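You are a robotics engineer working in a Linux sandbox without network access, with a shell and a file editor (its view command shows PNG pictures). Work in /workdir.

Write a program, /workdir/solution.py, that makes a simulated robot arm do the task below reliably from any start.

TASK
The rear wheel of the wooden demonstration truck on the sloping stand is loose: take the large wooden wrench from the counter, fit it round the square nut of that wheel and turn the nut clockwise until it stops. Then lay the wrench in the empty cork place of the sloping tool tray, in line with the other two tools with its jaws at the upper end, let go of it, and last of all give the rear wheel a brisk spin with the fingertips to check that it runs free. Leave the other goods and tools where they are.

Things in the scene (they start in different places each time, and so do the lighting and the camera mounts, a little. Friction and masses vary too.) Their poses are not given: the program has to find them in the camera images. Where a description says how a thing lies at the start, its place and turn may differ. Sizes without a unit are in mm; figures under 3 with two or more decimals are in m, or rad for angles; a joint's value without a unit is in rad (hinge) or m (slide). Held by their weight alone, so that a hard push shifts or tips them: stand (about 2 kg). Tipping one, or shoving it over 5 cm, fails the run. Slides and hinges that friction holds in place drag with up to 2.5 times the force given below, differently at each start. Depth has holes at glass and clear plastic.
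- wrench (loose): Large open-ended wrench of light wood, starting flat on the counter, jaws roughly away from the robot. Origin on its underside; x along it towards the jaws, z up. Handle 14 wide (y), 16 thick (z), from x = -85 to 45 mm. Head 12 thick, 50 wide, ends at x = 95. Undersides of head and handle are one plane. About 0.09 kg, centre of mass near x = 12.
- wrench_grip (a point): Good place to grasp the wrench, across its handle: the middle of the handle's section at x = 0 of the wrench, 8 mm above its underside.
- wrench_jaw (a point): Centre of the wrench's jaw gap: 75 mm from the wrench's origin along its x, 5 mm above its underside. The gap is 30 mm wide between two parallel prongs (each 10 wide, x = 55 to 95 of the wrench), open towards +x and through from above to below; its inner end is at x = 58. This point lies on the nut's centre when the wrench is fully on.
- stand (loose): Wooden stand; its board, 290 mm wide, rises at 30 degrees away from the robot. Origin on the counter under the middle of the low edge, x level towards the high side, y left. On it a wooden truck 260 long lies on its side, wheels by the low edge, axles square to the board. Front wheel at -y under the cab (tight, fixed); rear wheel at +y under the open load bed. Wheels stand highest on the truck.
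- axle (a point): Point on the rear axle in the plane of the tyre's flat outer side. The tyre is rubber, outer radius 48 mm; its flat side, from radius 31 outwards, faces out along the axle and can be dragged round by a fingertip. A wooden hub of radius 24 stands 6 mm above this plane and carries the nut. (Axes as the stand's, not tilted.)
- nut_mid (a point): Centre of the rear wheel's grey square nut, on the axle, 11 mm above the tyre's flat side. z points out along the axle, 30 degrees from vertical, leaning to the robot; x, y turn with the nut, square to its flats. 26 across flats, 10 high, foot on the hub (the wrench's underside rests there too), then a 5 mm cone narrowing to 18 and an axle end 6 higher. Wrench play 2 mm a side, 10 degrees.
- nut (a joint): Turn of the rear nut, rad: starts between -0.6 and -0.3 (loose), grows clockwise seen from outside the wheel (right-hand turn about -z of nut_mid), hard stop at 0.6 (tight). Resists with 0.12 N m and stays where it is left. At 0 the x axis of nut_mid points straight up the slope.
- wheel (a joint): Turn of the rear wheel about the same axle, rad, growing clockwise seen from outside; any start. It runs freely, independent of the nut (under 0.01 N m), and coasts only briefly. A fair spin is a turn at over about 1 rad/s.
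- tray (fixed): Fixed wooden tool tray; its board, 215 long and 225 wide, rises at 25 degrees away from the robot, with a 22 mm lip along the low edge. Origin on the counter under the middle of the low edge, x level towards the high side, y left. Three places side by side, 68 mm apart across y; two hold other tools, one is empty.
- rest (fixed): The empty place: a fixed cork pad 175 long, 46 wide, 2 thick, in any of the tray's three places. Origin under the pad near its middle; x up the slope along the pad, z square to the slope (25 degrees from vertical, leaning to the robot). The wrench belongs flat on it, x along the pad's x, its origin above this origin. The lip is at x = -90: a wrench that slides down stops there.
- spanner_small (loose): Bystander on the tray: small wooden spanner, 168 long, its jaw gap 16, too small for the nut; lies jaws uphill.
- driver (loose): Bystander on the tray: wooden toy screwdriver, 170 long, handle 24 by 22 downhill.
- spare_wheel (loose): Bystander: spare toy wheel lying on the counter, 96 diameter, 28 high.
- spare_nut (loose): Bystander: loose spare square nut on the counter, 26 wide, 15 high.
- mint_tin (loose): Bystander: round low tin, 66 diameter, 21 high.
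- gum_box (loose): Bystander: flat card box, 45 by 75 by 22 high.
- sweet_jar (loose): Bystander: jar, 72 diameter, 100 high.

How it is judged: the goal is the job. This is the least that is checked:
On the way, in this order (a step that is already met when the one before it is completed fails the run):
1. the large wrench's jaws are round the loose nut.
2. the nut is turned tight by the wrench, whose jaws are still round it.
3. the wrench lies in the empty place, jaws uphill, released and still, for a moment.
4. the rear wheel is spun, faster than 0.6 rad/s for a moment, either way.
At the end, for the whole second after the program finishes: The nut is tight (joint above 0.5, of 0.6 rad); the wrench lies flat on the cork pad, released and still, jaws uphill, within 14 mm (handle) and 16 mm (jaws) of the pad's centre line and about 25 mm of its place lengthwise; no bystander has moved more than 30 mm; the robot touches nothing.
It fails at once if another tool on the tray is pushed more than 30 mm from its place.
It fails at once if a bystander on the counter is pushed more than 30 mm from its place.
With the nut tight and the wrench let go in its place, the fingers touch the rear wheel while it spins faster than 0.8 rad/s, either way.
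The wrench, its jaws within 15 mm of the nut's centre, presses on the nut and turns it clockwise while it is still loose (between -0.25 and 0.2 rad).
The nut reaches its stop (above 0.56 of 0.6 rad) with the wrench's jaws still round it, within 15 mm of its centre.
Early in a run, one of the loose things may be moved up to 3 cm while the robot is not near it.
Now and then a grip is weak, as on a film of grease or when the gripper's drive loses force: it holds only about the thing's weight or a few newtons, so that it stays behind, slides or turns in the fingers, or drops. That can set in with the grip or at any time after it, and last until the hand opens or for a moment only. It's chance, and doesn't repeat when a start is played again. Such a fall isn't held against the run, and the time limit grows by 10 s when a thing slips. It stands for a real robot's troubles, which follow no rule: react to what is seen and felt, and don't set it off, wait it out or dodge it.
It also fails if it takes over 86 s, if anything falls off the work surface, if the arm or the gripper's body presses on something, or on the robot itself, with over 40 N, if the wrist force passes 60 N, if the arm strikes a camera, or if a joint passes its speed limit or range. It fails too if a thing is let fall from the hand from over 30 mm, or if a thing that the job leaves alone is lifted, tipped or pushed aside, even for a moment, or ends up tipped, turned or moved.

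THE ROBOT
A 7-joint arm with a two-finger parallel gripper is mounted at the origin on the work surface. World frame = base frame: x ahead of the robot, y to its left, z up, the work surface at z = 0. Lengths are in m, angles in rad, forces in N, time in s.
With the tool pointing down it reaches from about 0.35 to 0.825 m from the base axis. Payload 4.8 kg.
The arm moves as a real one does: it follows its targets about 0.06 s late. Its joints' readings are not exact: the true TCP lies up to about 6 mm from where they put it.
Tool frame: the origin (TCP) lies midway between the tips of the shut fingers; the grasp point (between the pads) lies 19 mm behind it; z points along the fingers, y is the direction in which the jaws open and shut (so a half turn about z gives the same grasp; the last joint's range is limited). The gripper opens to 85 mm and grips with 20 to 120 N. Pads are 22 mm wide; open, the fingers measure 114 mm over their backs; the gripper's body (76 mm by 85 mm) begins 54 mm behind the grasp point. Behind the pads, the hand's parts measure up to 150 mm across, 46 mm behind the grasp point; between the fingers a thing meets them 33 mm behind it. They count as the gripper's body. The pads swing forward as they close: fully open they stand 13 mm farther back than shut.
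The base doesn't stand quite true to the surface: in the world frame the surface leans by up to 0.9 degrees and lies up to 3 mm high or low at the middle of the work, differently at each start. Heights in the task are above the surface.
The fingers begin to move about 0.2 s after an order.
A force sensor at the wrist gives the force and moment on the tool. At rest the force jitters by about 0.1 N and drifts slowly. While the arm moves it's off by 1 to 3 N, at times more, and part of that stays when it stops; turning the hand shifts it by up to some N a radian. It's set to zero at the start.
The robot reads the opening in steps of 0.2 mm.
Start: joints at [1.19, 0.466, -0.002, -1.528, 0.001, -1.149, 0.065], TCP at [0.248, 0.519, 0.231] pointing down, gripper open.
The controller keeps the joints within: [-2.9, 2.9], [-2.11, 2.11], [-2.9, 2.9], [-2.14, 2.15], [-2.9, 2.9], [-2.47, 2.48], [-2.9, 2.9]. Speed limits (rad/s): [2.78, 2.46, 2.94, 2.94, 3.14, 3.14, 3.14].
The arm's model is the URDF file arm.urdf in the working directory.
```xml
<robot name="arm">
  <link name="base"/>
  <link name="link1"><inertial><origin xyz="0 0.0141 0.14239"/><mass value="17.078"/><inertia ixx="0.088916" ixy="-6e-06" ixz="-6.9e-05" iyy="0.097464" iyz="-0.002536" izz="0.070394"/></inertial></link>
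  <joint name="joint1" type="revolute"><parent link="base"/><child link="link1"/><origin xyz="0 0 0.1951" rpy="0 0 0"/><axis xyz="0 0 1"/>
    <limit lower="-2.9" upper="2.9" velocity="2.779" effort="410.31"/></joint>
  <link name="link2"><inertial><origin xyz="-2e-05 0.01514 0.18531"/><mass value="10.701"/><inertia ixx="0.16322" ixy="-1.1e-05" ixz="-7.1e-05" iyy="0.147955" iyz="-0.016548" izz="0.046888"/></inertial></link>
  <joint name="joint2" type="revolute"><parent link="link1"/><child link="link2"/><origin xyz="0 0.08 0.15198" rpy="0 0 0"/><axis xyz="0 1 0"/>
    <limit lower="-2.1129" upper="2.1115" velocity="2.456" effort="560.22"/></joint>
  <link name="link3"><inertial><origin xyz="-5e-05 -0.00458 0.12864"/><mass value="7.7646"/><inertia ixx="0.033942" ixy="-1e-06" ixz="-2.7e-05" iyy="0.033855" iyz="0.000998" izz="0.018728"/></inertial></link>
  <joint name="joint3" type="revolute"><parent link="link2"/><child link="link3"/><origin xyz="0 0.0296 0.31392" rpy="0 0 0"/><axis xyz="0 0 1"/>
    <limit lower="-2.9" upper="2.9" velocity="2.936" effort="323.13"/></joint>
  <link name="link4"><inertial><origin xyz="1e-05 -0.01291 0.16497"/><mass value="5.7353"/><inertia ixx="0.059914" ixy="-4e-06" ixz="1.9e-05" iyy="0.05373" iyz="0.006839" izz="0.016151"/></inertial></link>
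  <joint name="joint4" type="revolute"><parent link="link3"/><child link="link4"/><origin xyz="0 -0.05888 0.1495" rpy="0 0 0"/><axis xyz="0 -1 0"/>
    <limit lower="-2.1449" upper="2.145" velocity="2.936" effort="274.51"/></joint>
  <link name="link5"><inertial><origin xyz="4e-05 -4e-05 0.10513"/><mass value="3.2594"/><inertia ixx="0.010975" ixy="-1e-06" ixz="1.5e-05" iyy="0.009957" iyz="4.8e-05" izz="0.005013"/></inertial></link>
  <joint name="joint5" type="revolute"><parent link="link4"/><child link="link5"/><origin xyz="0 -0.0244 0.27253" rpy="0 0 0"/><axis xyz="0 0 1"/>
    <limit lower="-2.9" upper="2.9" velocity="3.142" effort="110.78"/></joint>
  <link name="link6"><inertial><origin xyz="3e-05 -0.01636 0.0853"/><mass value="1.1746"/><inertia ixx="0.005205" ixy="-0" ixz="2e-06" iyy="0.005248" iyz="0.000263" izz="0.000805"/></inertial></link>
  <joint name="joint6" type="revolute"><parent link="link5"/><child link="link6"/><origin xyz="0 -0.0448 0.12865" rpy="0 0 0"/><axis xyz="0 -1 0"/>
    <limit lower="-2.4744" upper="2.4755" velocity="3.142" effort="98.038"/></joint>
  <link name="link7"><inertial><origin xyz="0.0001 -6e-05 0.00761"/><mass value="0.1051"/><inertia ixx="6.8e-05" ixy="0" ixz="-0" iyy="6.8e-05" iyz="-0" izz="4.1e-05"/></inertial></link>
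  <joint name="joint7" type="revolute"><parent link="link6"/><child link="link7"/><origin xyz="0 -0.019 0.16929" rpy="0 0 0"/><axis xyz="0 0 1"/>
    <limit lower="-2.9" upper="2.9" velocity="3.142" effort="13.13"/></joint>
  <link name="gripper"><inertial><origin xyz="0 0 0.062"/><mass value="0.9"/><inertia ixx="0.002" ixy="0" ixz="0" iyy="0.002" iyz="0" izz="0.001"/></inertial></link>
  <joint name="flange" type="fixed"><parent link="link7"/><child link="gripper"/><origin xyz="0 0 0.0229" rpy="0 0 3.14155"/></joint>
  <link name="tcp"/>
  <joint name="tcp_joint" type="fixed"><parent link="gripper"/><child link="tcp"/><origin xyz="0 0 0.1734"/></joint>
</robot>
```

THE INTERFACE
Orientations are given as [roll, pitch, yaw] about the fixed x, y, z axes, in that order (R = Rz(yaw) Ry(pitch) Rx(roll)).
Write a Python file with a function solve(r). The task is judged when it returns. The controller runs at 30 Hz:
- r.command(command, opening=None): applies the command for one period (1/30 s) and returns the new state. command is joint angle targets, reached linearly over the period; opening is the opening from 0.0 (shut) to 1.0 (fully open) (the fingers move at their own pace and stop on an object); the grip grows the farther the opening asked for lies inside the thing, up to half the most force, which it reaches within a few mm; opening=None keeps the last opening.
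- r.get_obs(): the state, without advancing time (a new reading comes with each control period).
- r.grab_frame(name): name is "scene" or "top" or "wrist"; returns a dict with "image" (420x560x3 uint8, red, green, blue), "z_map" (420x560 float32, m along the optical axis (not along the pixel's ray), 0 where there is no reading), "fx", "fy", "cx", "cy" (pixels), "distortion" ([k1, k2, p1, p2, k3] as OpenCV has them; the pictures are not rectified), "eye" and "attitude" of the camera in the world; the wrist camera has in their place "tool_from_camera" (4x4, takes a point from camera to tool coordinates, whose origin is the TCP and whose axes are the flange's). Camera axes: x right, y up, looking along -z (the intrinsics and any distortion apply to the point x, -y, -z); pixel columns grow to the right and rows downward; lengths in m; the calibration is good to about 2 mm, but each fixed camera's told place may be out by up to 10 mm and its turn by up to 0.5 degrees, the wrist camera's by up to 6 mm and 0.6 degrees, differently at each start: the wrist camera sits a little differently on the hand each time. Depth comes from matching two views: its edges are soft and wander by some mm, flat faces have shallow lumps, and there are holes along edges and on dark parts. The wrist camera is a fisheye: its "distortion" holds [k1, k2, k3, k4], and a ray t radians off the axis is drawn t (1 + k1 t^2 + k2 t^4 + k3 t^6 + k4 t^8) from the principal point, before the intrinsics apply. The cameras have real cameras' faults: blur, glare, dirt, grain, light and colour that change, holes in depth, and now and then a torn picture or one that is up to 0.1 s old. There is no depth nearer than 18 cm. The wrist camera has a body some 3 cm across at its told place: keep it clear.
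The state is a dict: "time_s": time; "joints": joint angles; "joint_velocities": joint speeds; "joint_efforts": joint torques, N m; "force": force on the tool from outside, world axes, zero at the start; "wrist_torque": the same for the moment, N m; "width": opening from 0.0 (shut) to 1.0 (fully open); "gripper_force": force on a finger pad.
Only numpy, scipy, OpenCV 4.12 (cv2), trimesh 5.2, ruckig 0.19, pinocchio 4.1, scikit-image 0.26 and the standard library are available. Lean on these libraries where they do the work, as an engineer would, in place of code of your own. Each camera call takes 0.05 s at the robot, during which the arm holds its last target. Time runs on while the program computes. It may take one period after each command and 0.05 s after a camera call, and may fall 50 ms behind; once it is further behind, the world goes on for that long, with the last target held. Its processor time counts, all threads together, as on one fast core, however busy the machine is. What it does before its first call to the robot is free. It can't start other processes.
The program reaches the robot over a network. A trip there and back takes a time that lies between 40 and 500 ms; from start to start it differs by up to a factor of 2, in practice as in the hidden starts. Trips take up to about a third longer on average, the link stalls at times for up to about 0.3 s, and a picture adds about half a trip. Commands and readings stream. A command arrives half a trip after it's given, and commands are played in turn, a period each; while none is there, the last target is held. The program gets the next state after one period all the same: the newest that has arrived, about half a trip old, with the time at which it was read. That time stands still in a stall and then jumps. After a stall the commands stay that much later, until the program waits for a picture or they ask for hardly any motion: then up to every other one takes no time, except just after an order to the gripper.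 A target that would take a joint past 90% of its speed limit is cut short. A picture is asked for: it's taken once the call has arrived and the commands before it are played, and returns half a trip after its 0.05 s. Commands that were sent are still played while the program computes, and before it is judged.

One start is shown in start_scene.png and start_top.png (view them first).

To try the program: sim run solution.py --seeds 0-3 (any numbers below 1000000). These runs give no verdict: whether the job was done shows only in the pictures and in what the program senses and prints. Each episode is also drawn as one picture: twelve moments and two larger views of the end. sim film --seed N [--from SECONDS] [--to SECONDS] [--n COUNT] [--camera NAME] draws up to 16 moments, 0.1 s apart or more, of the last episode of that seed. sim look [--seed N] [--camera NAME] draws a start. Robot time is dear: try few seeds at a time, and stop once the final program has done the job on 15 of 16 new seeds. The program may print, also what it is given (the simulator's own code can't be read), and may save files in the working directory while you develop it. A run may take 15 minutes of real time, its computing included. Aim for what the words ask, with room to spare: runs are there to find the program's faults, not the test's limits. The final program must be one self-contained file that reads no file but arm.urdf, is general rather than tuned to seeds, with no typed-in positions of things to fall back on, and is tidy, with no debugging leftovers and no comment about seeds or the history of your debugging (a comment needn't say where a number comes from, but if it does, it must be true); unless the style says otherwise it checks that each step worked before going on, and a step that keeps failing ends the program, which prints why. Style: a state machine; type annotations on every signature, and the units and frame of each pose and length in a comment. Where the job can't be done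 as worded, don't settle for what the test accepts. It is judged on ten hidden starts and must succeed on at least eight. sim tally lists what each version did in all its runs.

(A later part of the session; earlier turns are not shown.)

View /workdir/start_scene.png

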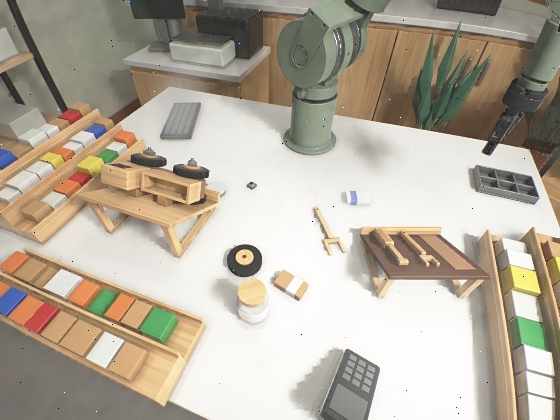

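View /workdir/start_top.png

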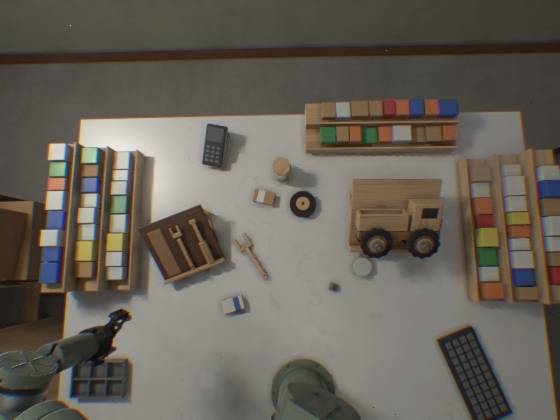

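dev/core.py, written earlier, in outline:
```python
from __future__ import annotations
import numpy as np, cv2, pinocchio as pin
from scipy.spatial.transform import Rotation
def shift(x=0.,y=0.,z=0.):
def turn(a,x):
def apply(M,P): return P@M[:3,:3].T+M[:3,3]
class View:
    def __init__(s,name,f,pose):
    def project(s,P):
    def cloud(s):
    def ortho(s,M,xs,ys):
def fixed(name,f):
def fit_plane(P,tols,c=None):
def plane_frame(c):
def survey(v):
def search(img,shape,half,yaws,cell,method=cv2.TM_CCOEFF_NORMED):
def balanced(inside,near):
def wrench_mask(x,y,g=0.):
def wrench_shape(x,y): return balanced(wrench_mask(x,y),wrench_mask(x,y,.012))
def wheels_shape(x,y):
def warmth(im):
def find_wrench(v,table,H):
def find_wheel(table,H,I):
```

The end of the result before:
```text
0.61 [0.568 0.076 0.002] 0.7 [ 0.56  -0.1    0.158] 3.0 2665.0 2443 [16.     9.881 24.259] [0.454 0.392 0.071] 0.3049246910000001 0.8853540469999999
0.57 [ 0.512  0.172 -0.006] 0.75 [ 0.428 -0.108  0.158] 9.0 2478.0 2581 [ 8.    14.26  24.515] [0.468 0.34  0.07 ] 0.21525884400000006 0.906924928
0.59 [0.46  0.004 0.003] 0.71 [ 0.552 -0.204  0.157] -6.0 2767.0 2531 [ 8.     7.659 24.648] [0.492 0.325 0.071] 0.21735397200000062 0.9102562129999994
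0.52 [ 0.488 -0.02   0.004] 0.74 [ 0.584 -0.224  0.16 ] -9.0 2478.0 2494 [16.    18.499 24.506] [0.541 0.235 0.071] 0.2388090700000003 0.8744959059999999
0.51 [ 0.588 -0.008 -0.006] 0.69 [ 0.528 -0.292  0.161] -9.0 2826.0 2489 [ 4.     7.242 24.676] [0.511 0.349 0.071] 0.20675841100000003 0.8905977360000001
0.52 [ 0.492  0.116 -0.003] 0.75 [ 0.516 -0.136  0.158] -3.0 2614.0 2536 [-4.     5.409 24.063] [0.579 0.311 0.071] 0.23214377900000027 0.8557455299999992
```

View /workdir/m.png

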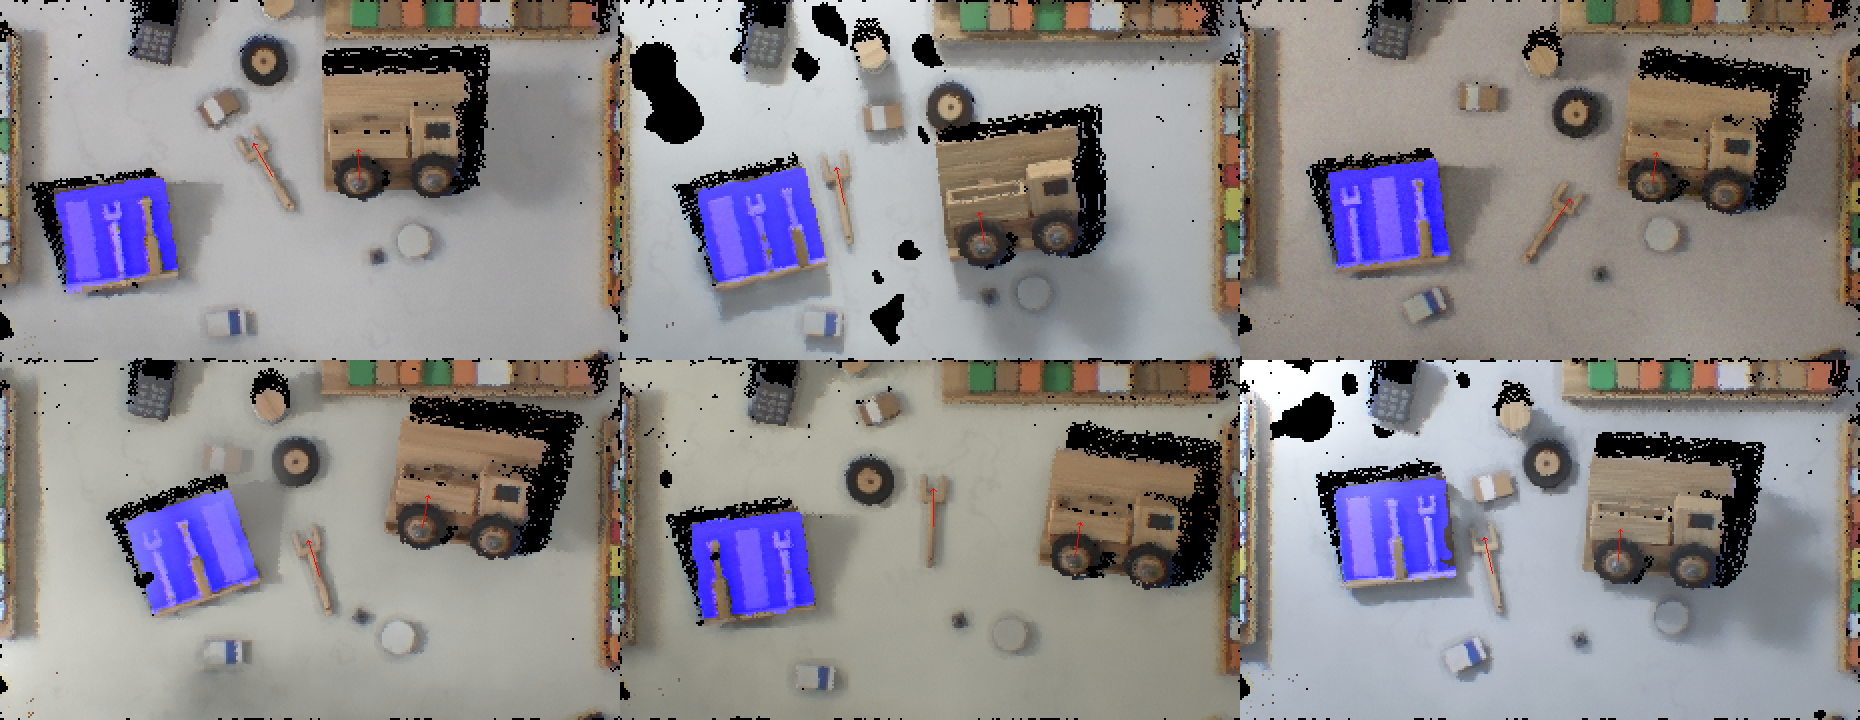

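```bash
cd /workdir; cat > dev/arm.py <<'E'
class Arm:
    def __init__(s,r):
        s.r=r;s.m=pin.buildModelFromUrdf('/workdir/arm.urdf');s.d=s.m.createData();s.F=s.m.getFrameId('tcp');s.log=[];s.frames=[]
    def begin(s):
        s.obs=s.r.get_obs();s.q=np.array(s.obs['joints'])
    def fk(s,q):
        pin.framesForwardKinematics(s.m,s.d,q);return s.d.oMf[s.F].homogeneous.copy()
    def ik(s,M,q=None):
        q=np.array([np.arctan2(M[1,3],M[0,3])+.6,.8,-.9,-1.6,.8,-1.,-.8]) if q is None else q.copy();idx=[0,1,3,4,5,6]
        for i in range(100):
            C=s.fk(q);e=np.r_[M[:3,3]-C[:3,3],pin.log3(M[:3,:3]@C[:3,:3].T)]
            if abs(e).max()<1e-6:return q
            J=pin.computeFrameJacobian(s.m,s.d,q,s.F,pin.LOCAL_WORLD_ALIGNED)[:,idx]
            dq=J.T@np.linalg.solve(J@J.T+1e-5*np.eye(6),e);q[idx]+=dq*min(1,.3/abs(dq).max())
        raise RuntimeError('ik')
    def step(s,q,op=None):
        s.q=q;s.obs=s.r.command(q,op);s.log.append((q.copy(),s.obs))
    def hold(s,t,op=None):
        for i in range(round(t/DT)):s.step(s.q,op)
    def joint(s,M,op=None):
        a=s.q;b=s.ik(M);print(b.round(2));d=abs(b-a).max();n=int(max(d/.9,np.sqrt(d*5.8/4),.3)/DT)
        for u in np.arange(1,n+1)/n:s.step(a+(b-a)*u**3*(10-15*u+6*u*u),op)
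    def line(s,M,t,op=None):
        A=s.fk(s.q);w=pin.log3(M[:3,:3]@A[:3,:3].T);n=int(t/DT)
        for u in np.arange(1,n+1)/n:
            u=u**3*(10-15*u+6*u*u);B=np.eye(4);B[:3,:3]=pin.exp3(w*u)@A[:3,:3];B[:3,3]=A[:3,3]*(1-u)+M[:3,3]*u;s.step(s.ik(B,s.q),op)
    def look(s,tag,name='wrist'):
        s.hold(.2);f=s.r.grab_frame(name);o=s.r.get_obs();T=s.fk(o['joints']);s.frames.append(dict(tag=tag,name=name,f=f,T=T,obs=o,q=s.q))
        return View(name,f,T@f['tool_from_camera']) if name=='wrist' else fixed(name,f)
E
cat > dev/p1.py <<'E'
import pickle,time
def solve(r):
    a=Arm(r);a.begin()
    try: go(a)
    finally: pickle.dump(dict(frames=a.frames,log=a.log,x=a.x),open(f'/workdir/data/p1_{time.time():.3f}.pkl','wb'))
def go(a):
    a.look('start');v=a.look('top','top');table,H,I=survey(v)
    s,W=find_wrench(v,table,H);s2,A=find_wheel(table,H,I);n,_,m,P=find_tray(table,H);c=fit_plane(P,(1,.006,.004))
    Tr=table@shift(*P.mean(0))@turn('z',np.arctan2(c[1],c[0]))@turn('y',-np.radians(25))
    a.x=dict(table=table,W=W,A=A,Tr=Tr)
    G=shift(.01,0,.006)@turn('y',np.radians(25))@turn('x',np.pi)
    a.joint(shift(z=.13)@Tr@shift(-.05)@G);a.look('tray')
    a.joint(shift(z=.2)@W@shift(-.05)@G);a.look('wrench_hi')
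    a.line(shift(z=.13)@W@shift(-.05)@G,.8);a.look('wrench')
    a.line(shift(z=.07)@W@shift(-.0)@G,.8,0.0);a.hold(.6);a.look('wrench_lo')
    # touch the handle's top with shut fingers
    T=shift(z=.035)@W@G;a.line(T,.6);a.hold(.4);f0=a.obs['force'].copy()
    for i in range(150):
        T=shift(z=-.0003)@T;a.step(a.ik(T,a.q))
        if a.obs['force'][2]-f0[2]>4:break
    a.hold(.5);a.line(shift(z=.24)@W@G,1.2,.4)
    a.joint(A@shift(-.11,-.04,.15)@G);a.look('truck_hi')
    for ang,h,x in((-.45,.11,-.11),(-.45,.045,-.075),(.7,.045,-.075)):
        a.line(A@turn('z',-ang)@shift(x,0,h)@G,1.5);a.look(f'truck{ang}_{h}')
    a.look('scene','scene')
E
cat dev/core.py dev/arm.py dev/p1.py > dev/run.py; sim run dev/run.py --seeds 1-3
```

```text
seed 1: stopped at 7.57 s: the arm or the gripper's body pressed on something with over 40 N (gripper body on tray_c0) (7.57 s, 0.21 s of it while the program computed)
  peaks (forces smoothed over 0.04 s; joint_speed as a share of its limit): {'wrist_N': 42.47, 'joint_speed': 0.53}
  printed:
    [ 1.22  0.86 -0.9  -1.42  0.7  -1.21  0.07]
    [ 0.71  1.07 -0.9  -1.08  0.67 -1.74 -0.29]
seed 2: ran (21.92 s, 0.19 s of it while the program computed)
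  peaks (forces smoothed over 0.04 s; joint_speed as a share of its limit): {'wrist_N': 39.0, 'joint_speed': 0.52}
  printed:
    [ 1.16  0.85 -0.9  -1.39  0.69 -1.21  0.07]
    [ 0.42  0.89 -0.9  -1.39  0.76 -1.63  0.06]
    [ 0.16  0.52 -0.9  -1.7   0.53 -1.08 -0.79]
seed 3: ran (21.96 s, 0.19 s of it while the program computed)
  peaks (forces smoothed over 0.04 s; joint_speed as a share of its limit): {'wrist_N': 24.09, 'joint_speed': 0.55}
  printed:
    [ 1.29  0.88 -0.9  -1.37  0.69 -1.21  0.16]
    [ 0.59  1.09 -0.9  -1.03  0.52 -1.66 -0.67]
    [ 0.44  0.44 -0.9  -1.79  0.44 -1.01 -0.62]
seed 1 drawn, picture: /workdir/pics/film_9_1.png
seed 2 drawn, picture: /workdir/pics/film_9_2.png
seed 3 drawn, picture: /workdir/pics/film_9_3.png
3 run
```

View /workdir/pics/film_9_1.png

```bash
cd /workdir; cat > dev/v4.py <<'E'
import pickle,glob,sys,time;sys.path.insert(0,'dev')
from core import *
import pinocchio as pin
m=pin.buildModelFromUrdf('arm.urdf');d=m.createData()
def fk(q): pin.framesForwardKinematics(m,d,q);return d.oMf[m.getFrameId('tcp')].homogeneous.copy()
np.set_printoptions(precision=3,suppress=True,linewidth=170)
for n,p in enumerate(sorted(glob.glob('data/p1*'))):
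    D=pickle.load(open(p,'rb'));print(p,len(D['log']))
    if n==1:
        ims=[f['f']['image'][...,::-1] for f in D['frames'] if f['name']!='top'];ims=ims[1:]
        cv2.imwrite('m.png',np.vstack([np.hstack(ims[i:i+3]) for i in(0,3,6)]))
    F=np.array([o['force'] for q,o in D['log']]);k=np.linalg.norm(F,axis=1).argmax()
    for q,o in D['log'][k-14:k+6]:print(o['time_s'],fk(q)[:3,3]*1e3,fk(o['joints'])[:3,3]*1e3,o['force'],o['wrist_torque'],o['width'])
E
python3 dev/v4.py
```

View /workdir/m.png

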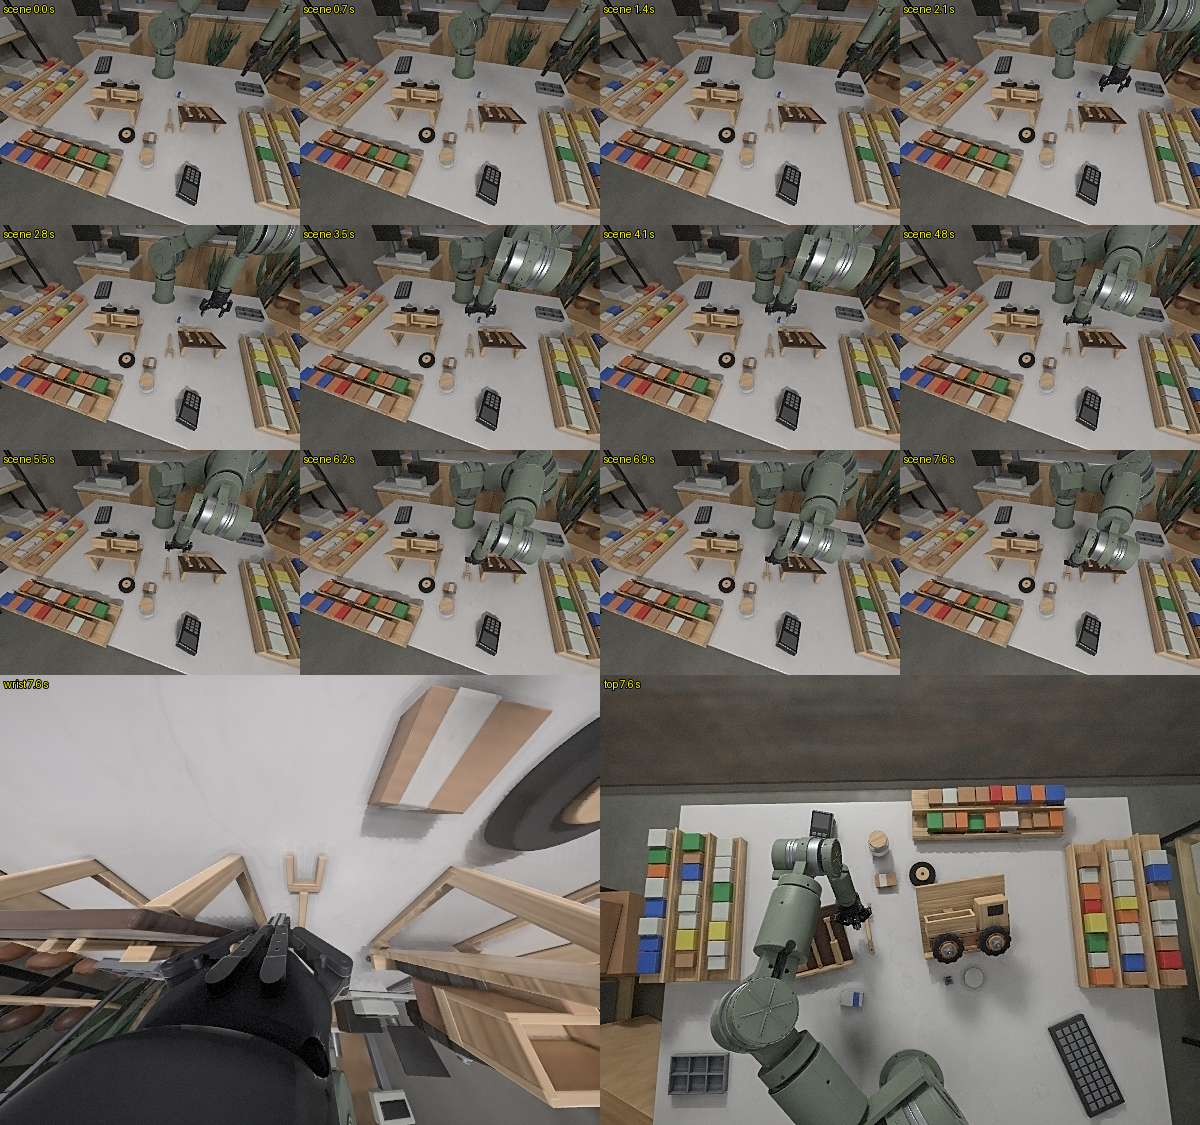

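```text
data/p1_1799216956.123.pkl 179
1.2 [255.582 508.742 223.872] [248.169 518.131 230.6  ] [-0.177  0.117 -0.073] [0.002 0.002 0.002] 1.0003747072599531
1.2333 [259.299 503.996 220.625] [248.416 517.958 230.628] [-0.77   0.838  0.024] [ 0.029  0.039 -0.005] 1.0003747072599531
1.2667 [263.841 498.176 216.77 ] [249.174 517.244 230.707] [0.02  1.103 0.437] [ 0.04   0.028 -0.002] 1.0003747072599531
1.3 [269.177 491.326 212.412] [250.145 515.865 230.422] [-1.171  1.216  2.076] [0.077 0.034 0.01 ] 1.0003747072599531
1.3333 [275.254 483.53  207.688] [251.684 513.468 229.536] [0.065 1.169 1.65 ] [ 0.077  0.065 -0.013] 1.0003747072599531
1.3667 [282.005 474.906 202.761] [254.201 509.775 227.812] [0.124 1.929 2.044] [0.055 0.077 0.009] 1.0003747072599531
1.4 [289.358 465.601 197.803] [257.938 505.075 225.45 ] [ 0.317  2.041 -0.315] [ 0.066  0.052 -0.007] 1.0003747072599531
1.425 [297.237 455.782 192.989] [261.41  500.712 223.281] [ 2.459  2.373 -0.631] [0.065 0.045 0.001] 1.0003747072599531
1.4667 [305.563 445.628 188.482] [268.233 492.    218.811] [ 0.048  2.619 -1.338] [ 0.052  0.027 -0.006] 1.0003747072599531
1.4667 [314.26  435.322 184.427] [268.233 492.    218.811] [ 0.048  2.619 -1.338] [ 0.052  0.027 -0.006] 1.0003747072599531
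1.5333 [323.246 425.042 180.942] [281.572 476.044 210.017] [-0.999  1.408  0.61 ] [ 0.009 -0.029  0.008] 1.0003747072599531
1.5667 [332.433 414.954 178.113] [288.31  467.894 205.231] [-0.452  1.87  -0.621] [ 0.051 -0.048  0.006] 1.0003747072599531
1.6 [341.724 405.21  175.991] [294.786 459.547 200.341] [-1.384  3.868 -2.536] [ 0.043 -0.061 -0.001] 1.0003747072599531
1.6333 [351.009 395.94  174.589] [301.269 451.044 195.554] [-2.107  2.691 -2.219] [ 0.066 -0.02  -0.014] 1.0003747072599531
1.6667 [360.171 387.254 173.885] [308.317 442.009 191.05 ] [-4.025  3.837 -0.611] [ 0.068 -0.009 -0.004] 1.0003747072599531
1.7 [369.081 379.238 173.825] [316.319 432.27  187.008] [-2.929 -0.542 -1.704] [ 0.061 -0.019  0.005] 1.0003747072599531
1.7333 [377.606 371.957 174.321] [325.395 421.933 183.549] [-1.205  1.477 -2.162] [ 0.046 -0.035  0.007] 1.0003747072599531
1.7667 [385.617 365.453 175.265] [335.245 411.194 180.681] [-2.679  1.549  0.128] [ 0.025 -0.088 -0.004] 1.0003747072599531
1.8 [392.989 359.746 176.531] [345.428 400.464 178.413] [-1.735  2.063  2.284] [-0.004 -0.101  0.006] 1.0003747072599531
1.8333 [399.617 354.84  177.986] [355.52  390.158 176.715] [0.828 0.955 3.7  ] [-0.035 -0.106  0.002] 1.0003747072599531
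data/p1_1799216984.539.pkl 536
11.3833 [468.044  -1.95   17.159] [467.205  -2.139  18.336] [ 7.217 -4.467 38.055] [ 0.801  0.807 -0.091] -0.0
11.425 [468.044  -1.95   17.159] [467.188  -2.151  18.297] [ 7.202 -3.976 38.411] [ 0.857  0.804 -0.105] -0.0
11.4417 [468.044  -1.95   17.159] [467.187  -2.152  18.305] [ 7.126 -4.062 38.249] [ 0.855  0.82  -0.098] -0.0
11.475 [468.044  -1.95   17.159] [467.188  -2.151  18.301] [ 7.065 -4.094 38.401] [ 0.864  0.835 -0.105] -0.0
11.5083 [468.044  -1.95   17.159] [467.185  -2.145  18.293] [ 7.114 -4.004 38.415] [ 0.879  0.829 -0.102] -0.0
11.55 [468.044  -1.95   17.159] [467.181  -2.154  18.292] [ 7.165 -3.947 38.414] [ 0.872  0.814 -0.105] -0.0
11.5833 [468.044  -1.95   17.159] [467.186  -2.115  18.293] [ 7.261 -4.055 38.288] [ 0.875  0.819 -0.12 ] -0.0
11.6 [468.044  -1.95   17.159] [467.191  -2.136  18.296] [ 7.103 -3.994 38.377] [ 0.862  0.815 -0.101] -0.0
11.6583 [468.044  -1.95   17.206] [467.181  -2.139  18.307] [ 7.091 -3.984 38.434] [ 0.87   0.825 -0.114] -0.0
11.6833 [468.044  -1.95   17.524] [467.193  -2.149  18.297] [ 7.134 -4.077 38.296] [ 0.867  0.832 -0.113] -0.0
11.7167 [468.043  -1.95   18.339] [467.171  -2.15   18.3  ] [ 7.201 -4.005 38.393] [ 0.864  0.833 -0.105] -0.0
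11.7583 [468.044  -1.95   19.834] [467.19   -2.144  18.303] [ 7.173 -3.969 38.364] [ 0.848  0.825 -0.105] -0.0
11.7917 [468.044  -1.95   22.151] [467.191  -2.166  18.295] [ 7.18  -3.939 38.401] [ 0.86   0.827 -0.111] -0.0
11.825 [468.044  -1.95   25.393] [467.189  -2.12   18.305] [ 7.134 -4.038 38.388] [ 0.877  0.827 -0.105] -0.0
11.85 [468.044  -1.95   29.627] [467.193  -2.168  18.308] [ 7.195 -3.987 38.438] [ 0.863  0.83  -0.108] -0.0
11.8833 [468.044  -1.95   34.886] [467.198  -2.124  18.309] [ 7.164 -4.084 38.278] [ 0.854  0.827 -0.094] -0.0
11.9167 [468.044  -1.95   41.174] [467.228  -2.108  18.359] [ 5.491 -3.921 32.327] [ 0.611  0.74  -0.027] -0.0
11.95 [468.044  -1.95   48.467] [467.532  -1.902  18.782] [ 2.031  2.912 19.005] [ 1.134  0.521 -0.282] 0.02763466042154567
11.9833 [468.044  -1.95   56.716] [468.022  -2.004  19.837] [-0.376  0.953 -0.009] [-0.147 -0.246 -0.032] 0.082903981264637
12.0167 [468.044  -1.95   65.85 ] [468.077  -2.679  22.121] [ 0.191 -0.12  -1.446] [-0.199 -0.305 -0.014] 0.1409367681498829
data/p1_1799216984.807.pkl 560
11.175 [576.516  81.008  12.714] [576.186  80.958  13.823] [ 0.185 -0.207 -0.39 ] [ 0.093 -0.25   0.027] -0.0
11.2 [576.516  81.008  12.414] [576.144  80.922  13.619] [ 0.262  0.018 -0.21 ] [ 0.117 -0.261  0.022] -0.0
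11.2417 [576.516  81.008  12.114] [576.09   80.92   13.392] [-0.196 -0.282 -0.218] [ 0.104 -0.256  0.009] -0.0
11.275 [576.516  81.008  11.814] [576.068  80.881  13.249] [-0.083 -0.351 -0.515] [ 0.103 -0.235  0.013] -0.0
11.3 [576.516  81.008  11.514] [576.09   80.894  13.121] [-0.163 -0.598 -0.595] [ 0.099 -0.226  0.023] -0.0
11.3417 [576.516  81.008  11.214] [576.106  80.897  12.885] [-0.193 -0.597  1.01 ] [ 0.051 -0.107  0.016] -0.0
11.375 [576.516  81.008  10.914] [576.107  80.896  12.697] [-0.056 -0.359  2.905] [-0.022  0.007  0.022] -0.0
11.4 [576.516  81.008  10.614] [576.093  80.903  12.553] [-0.119 -0.385  4.096] [-0.063  0.095  0.006] -0.0
11.4417 [576.516  81.008  10.614] [576.044  80.889  12.301] [-0.096  0.182  7.789] [-0.051  0.279  0.002] -0.0
11.4667 [576.516  81.008  10.614] [576.02   80.828  12.169] [ 0.201  0.476 10.147] [-0.062  0.375 -0.016] -0.0
11.5 [576.516  81.008  10.614] [576.02   80.822  12.023] [ 0.928  1.155 13.601] [-0.042  0.522 -0.044] -0.0
11.5333 [576.516  81.008  10.614] [575.957  80.814  11.819] [ 1.45   1.878 17.368] [-0.035  0.647 -0.066] -0.0
11.575 [576.516  81.008  10.614] [575.946  80.772  11.642] [ 2.315  2.651 21.554] [-0.023  0.792 -0.105] -0.0
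11.6083 [576.516  81.008  10.614] [575.927  80.794  11.562] [ 3.084  3.072 23.068] [ 0.01   0.807 -0.116] -0.0
11.6333 [576.516  81.008  10.614] [575.934  80.774  11.532] [ 3.11   3.114 23.422] [ 0.041  0.803 -0.123] -0.0
11.6667 [576.516  81.008  10.614] [575.918  80.76   11.517] [ 2.992  3.131 22.988] [ 0.035  0.805 -0.13 ] -0.0
11.6917 [576.516  81.008  10.614] [575.913  80.76   11.523] [ 2.979  3.181 23.083] [ 0.03   0.809 -0.117] -0.0
11.725 [576.516  81.008  10.614] [575.93   80.798  11.525] [ 2.998  3.127 23.172] [ 0.043  0.817 -0.126] -0.0
11.775 [576.516  81.008  10.614] [575.919  80.771  11.517] [ 2.997  3.149 23.093] [ 0.021  0.807 -0.128] -0.0
11.8083 [576.516  81.008  10.614] [575.916  80.761  11.519] [ 2.93   3.17  23.001] [ 0.043  0.794 -0.138] -0.0
```

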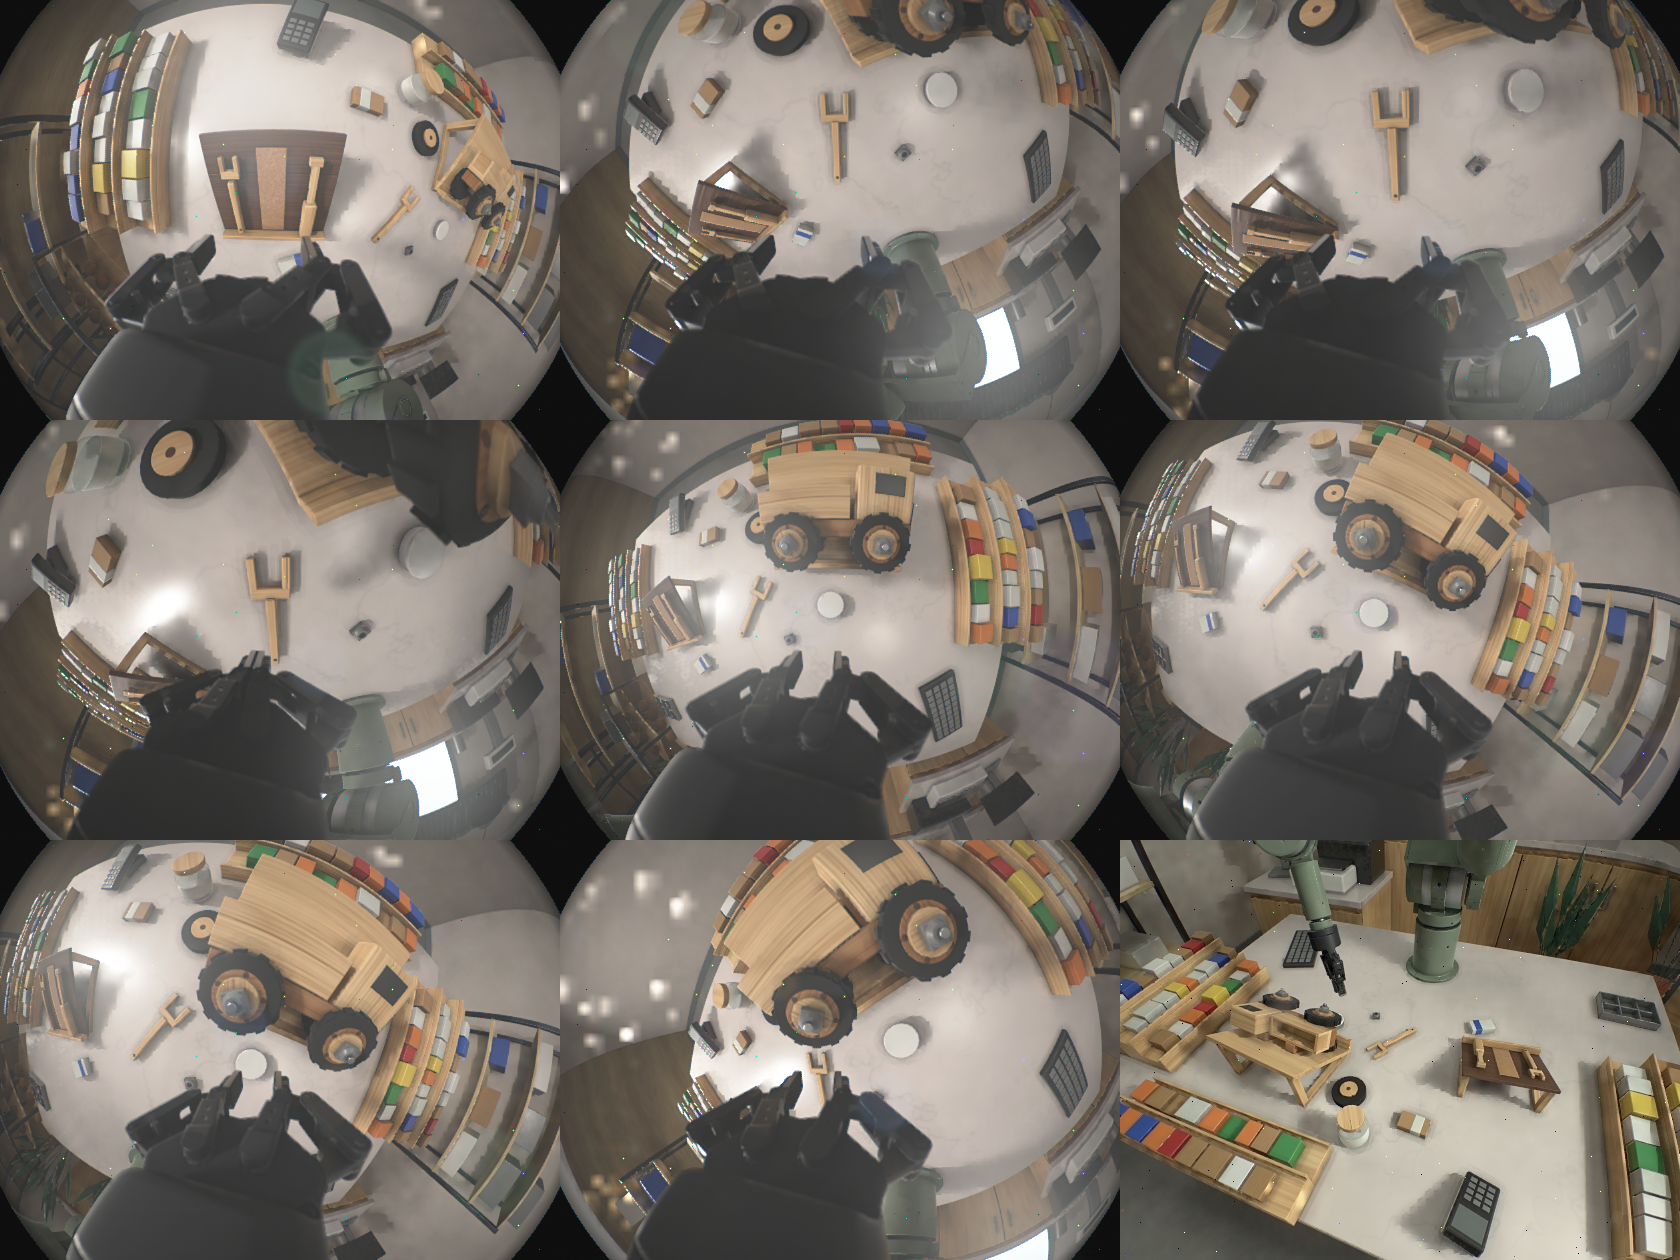

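```bash
cd /workdir; cat > dev/v5.py <<'E'
import pickle,glob,sys,time;sys.path.insert(0,'dev')
from core import *
np.set_printoptions(precision=3,suppress=True,linewidth=170)
rows=[]
for n,p in enumerate(sorted(glob.glob('data/p1*'))[1:]):
    D=pickle.load(open(p,'rb'));A=D['x']['A'];r1=[];r2=[]
    for f in D['frames']:
        if not f['tag'].startswith('truck'):continue
        v=View('wrist',f['f'],f['T']@f['f']['tool_from_camera']);g=np.arange(.065,-.065,-.13/420)
        uv=v.project(A[:3,3]).astype(int)
        r1.append(cv2.resize(v.image[uv[1]-42:uv[1]+42,uv[0]-42:uv[0]+42,::-1],(420,420),interpolation=cv2.INTER_CUBIC))
        X,Y=np.meshgrid(g,g,indexing='ij');P,_=v.cloud();L=apply(inv(A),P);k=(abs(L[:,:2])<.064).all(1)&(abs(L[:,2])<.04);L=L[k]
        im=np.zeros((420,420,3),'u1');col=cv2.applyColorMap(np.clip((L[:,2]+.015)/.045*255,0,255).astype('u1'),cv2.COLORMAP_TURBO)[:,0] if len(L) else []
        for l,c in zip(L,col):cv2.circle(im,(int((.065-l[1])/.13*420),int((.065-l[0])/.13*420)),3,c.tolist(),-1)
        r2.append(im)
    rows+=[np.hstack(r1),np.hstack(r2)]
cv2.imwrite('m.png',np.vstack(rows))
E
python3 dev/v5.py
```

View /workdir/m.png

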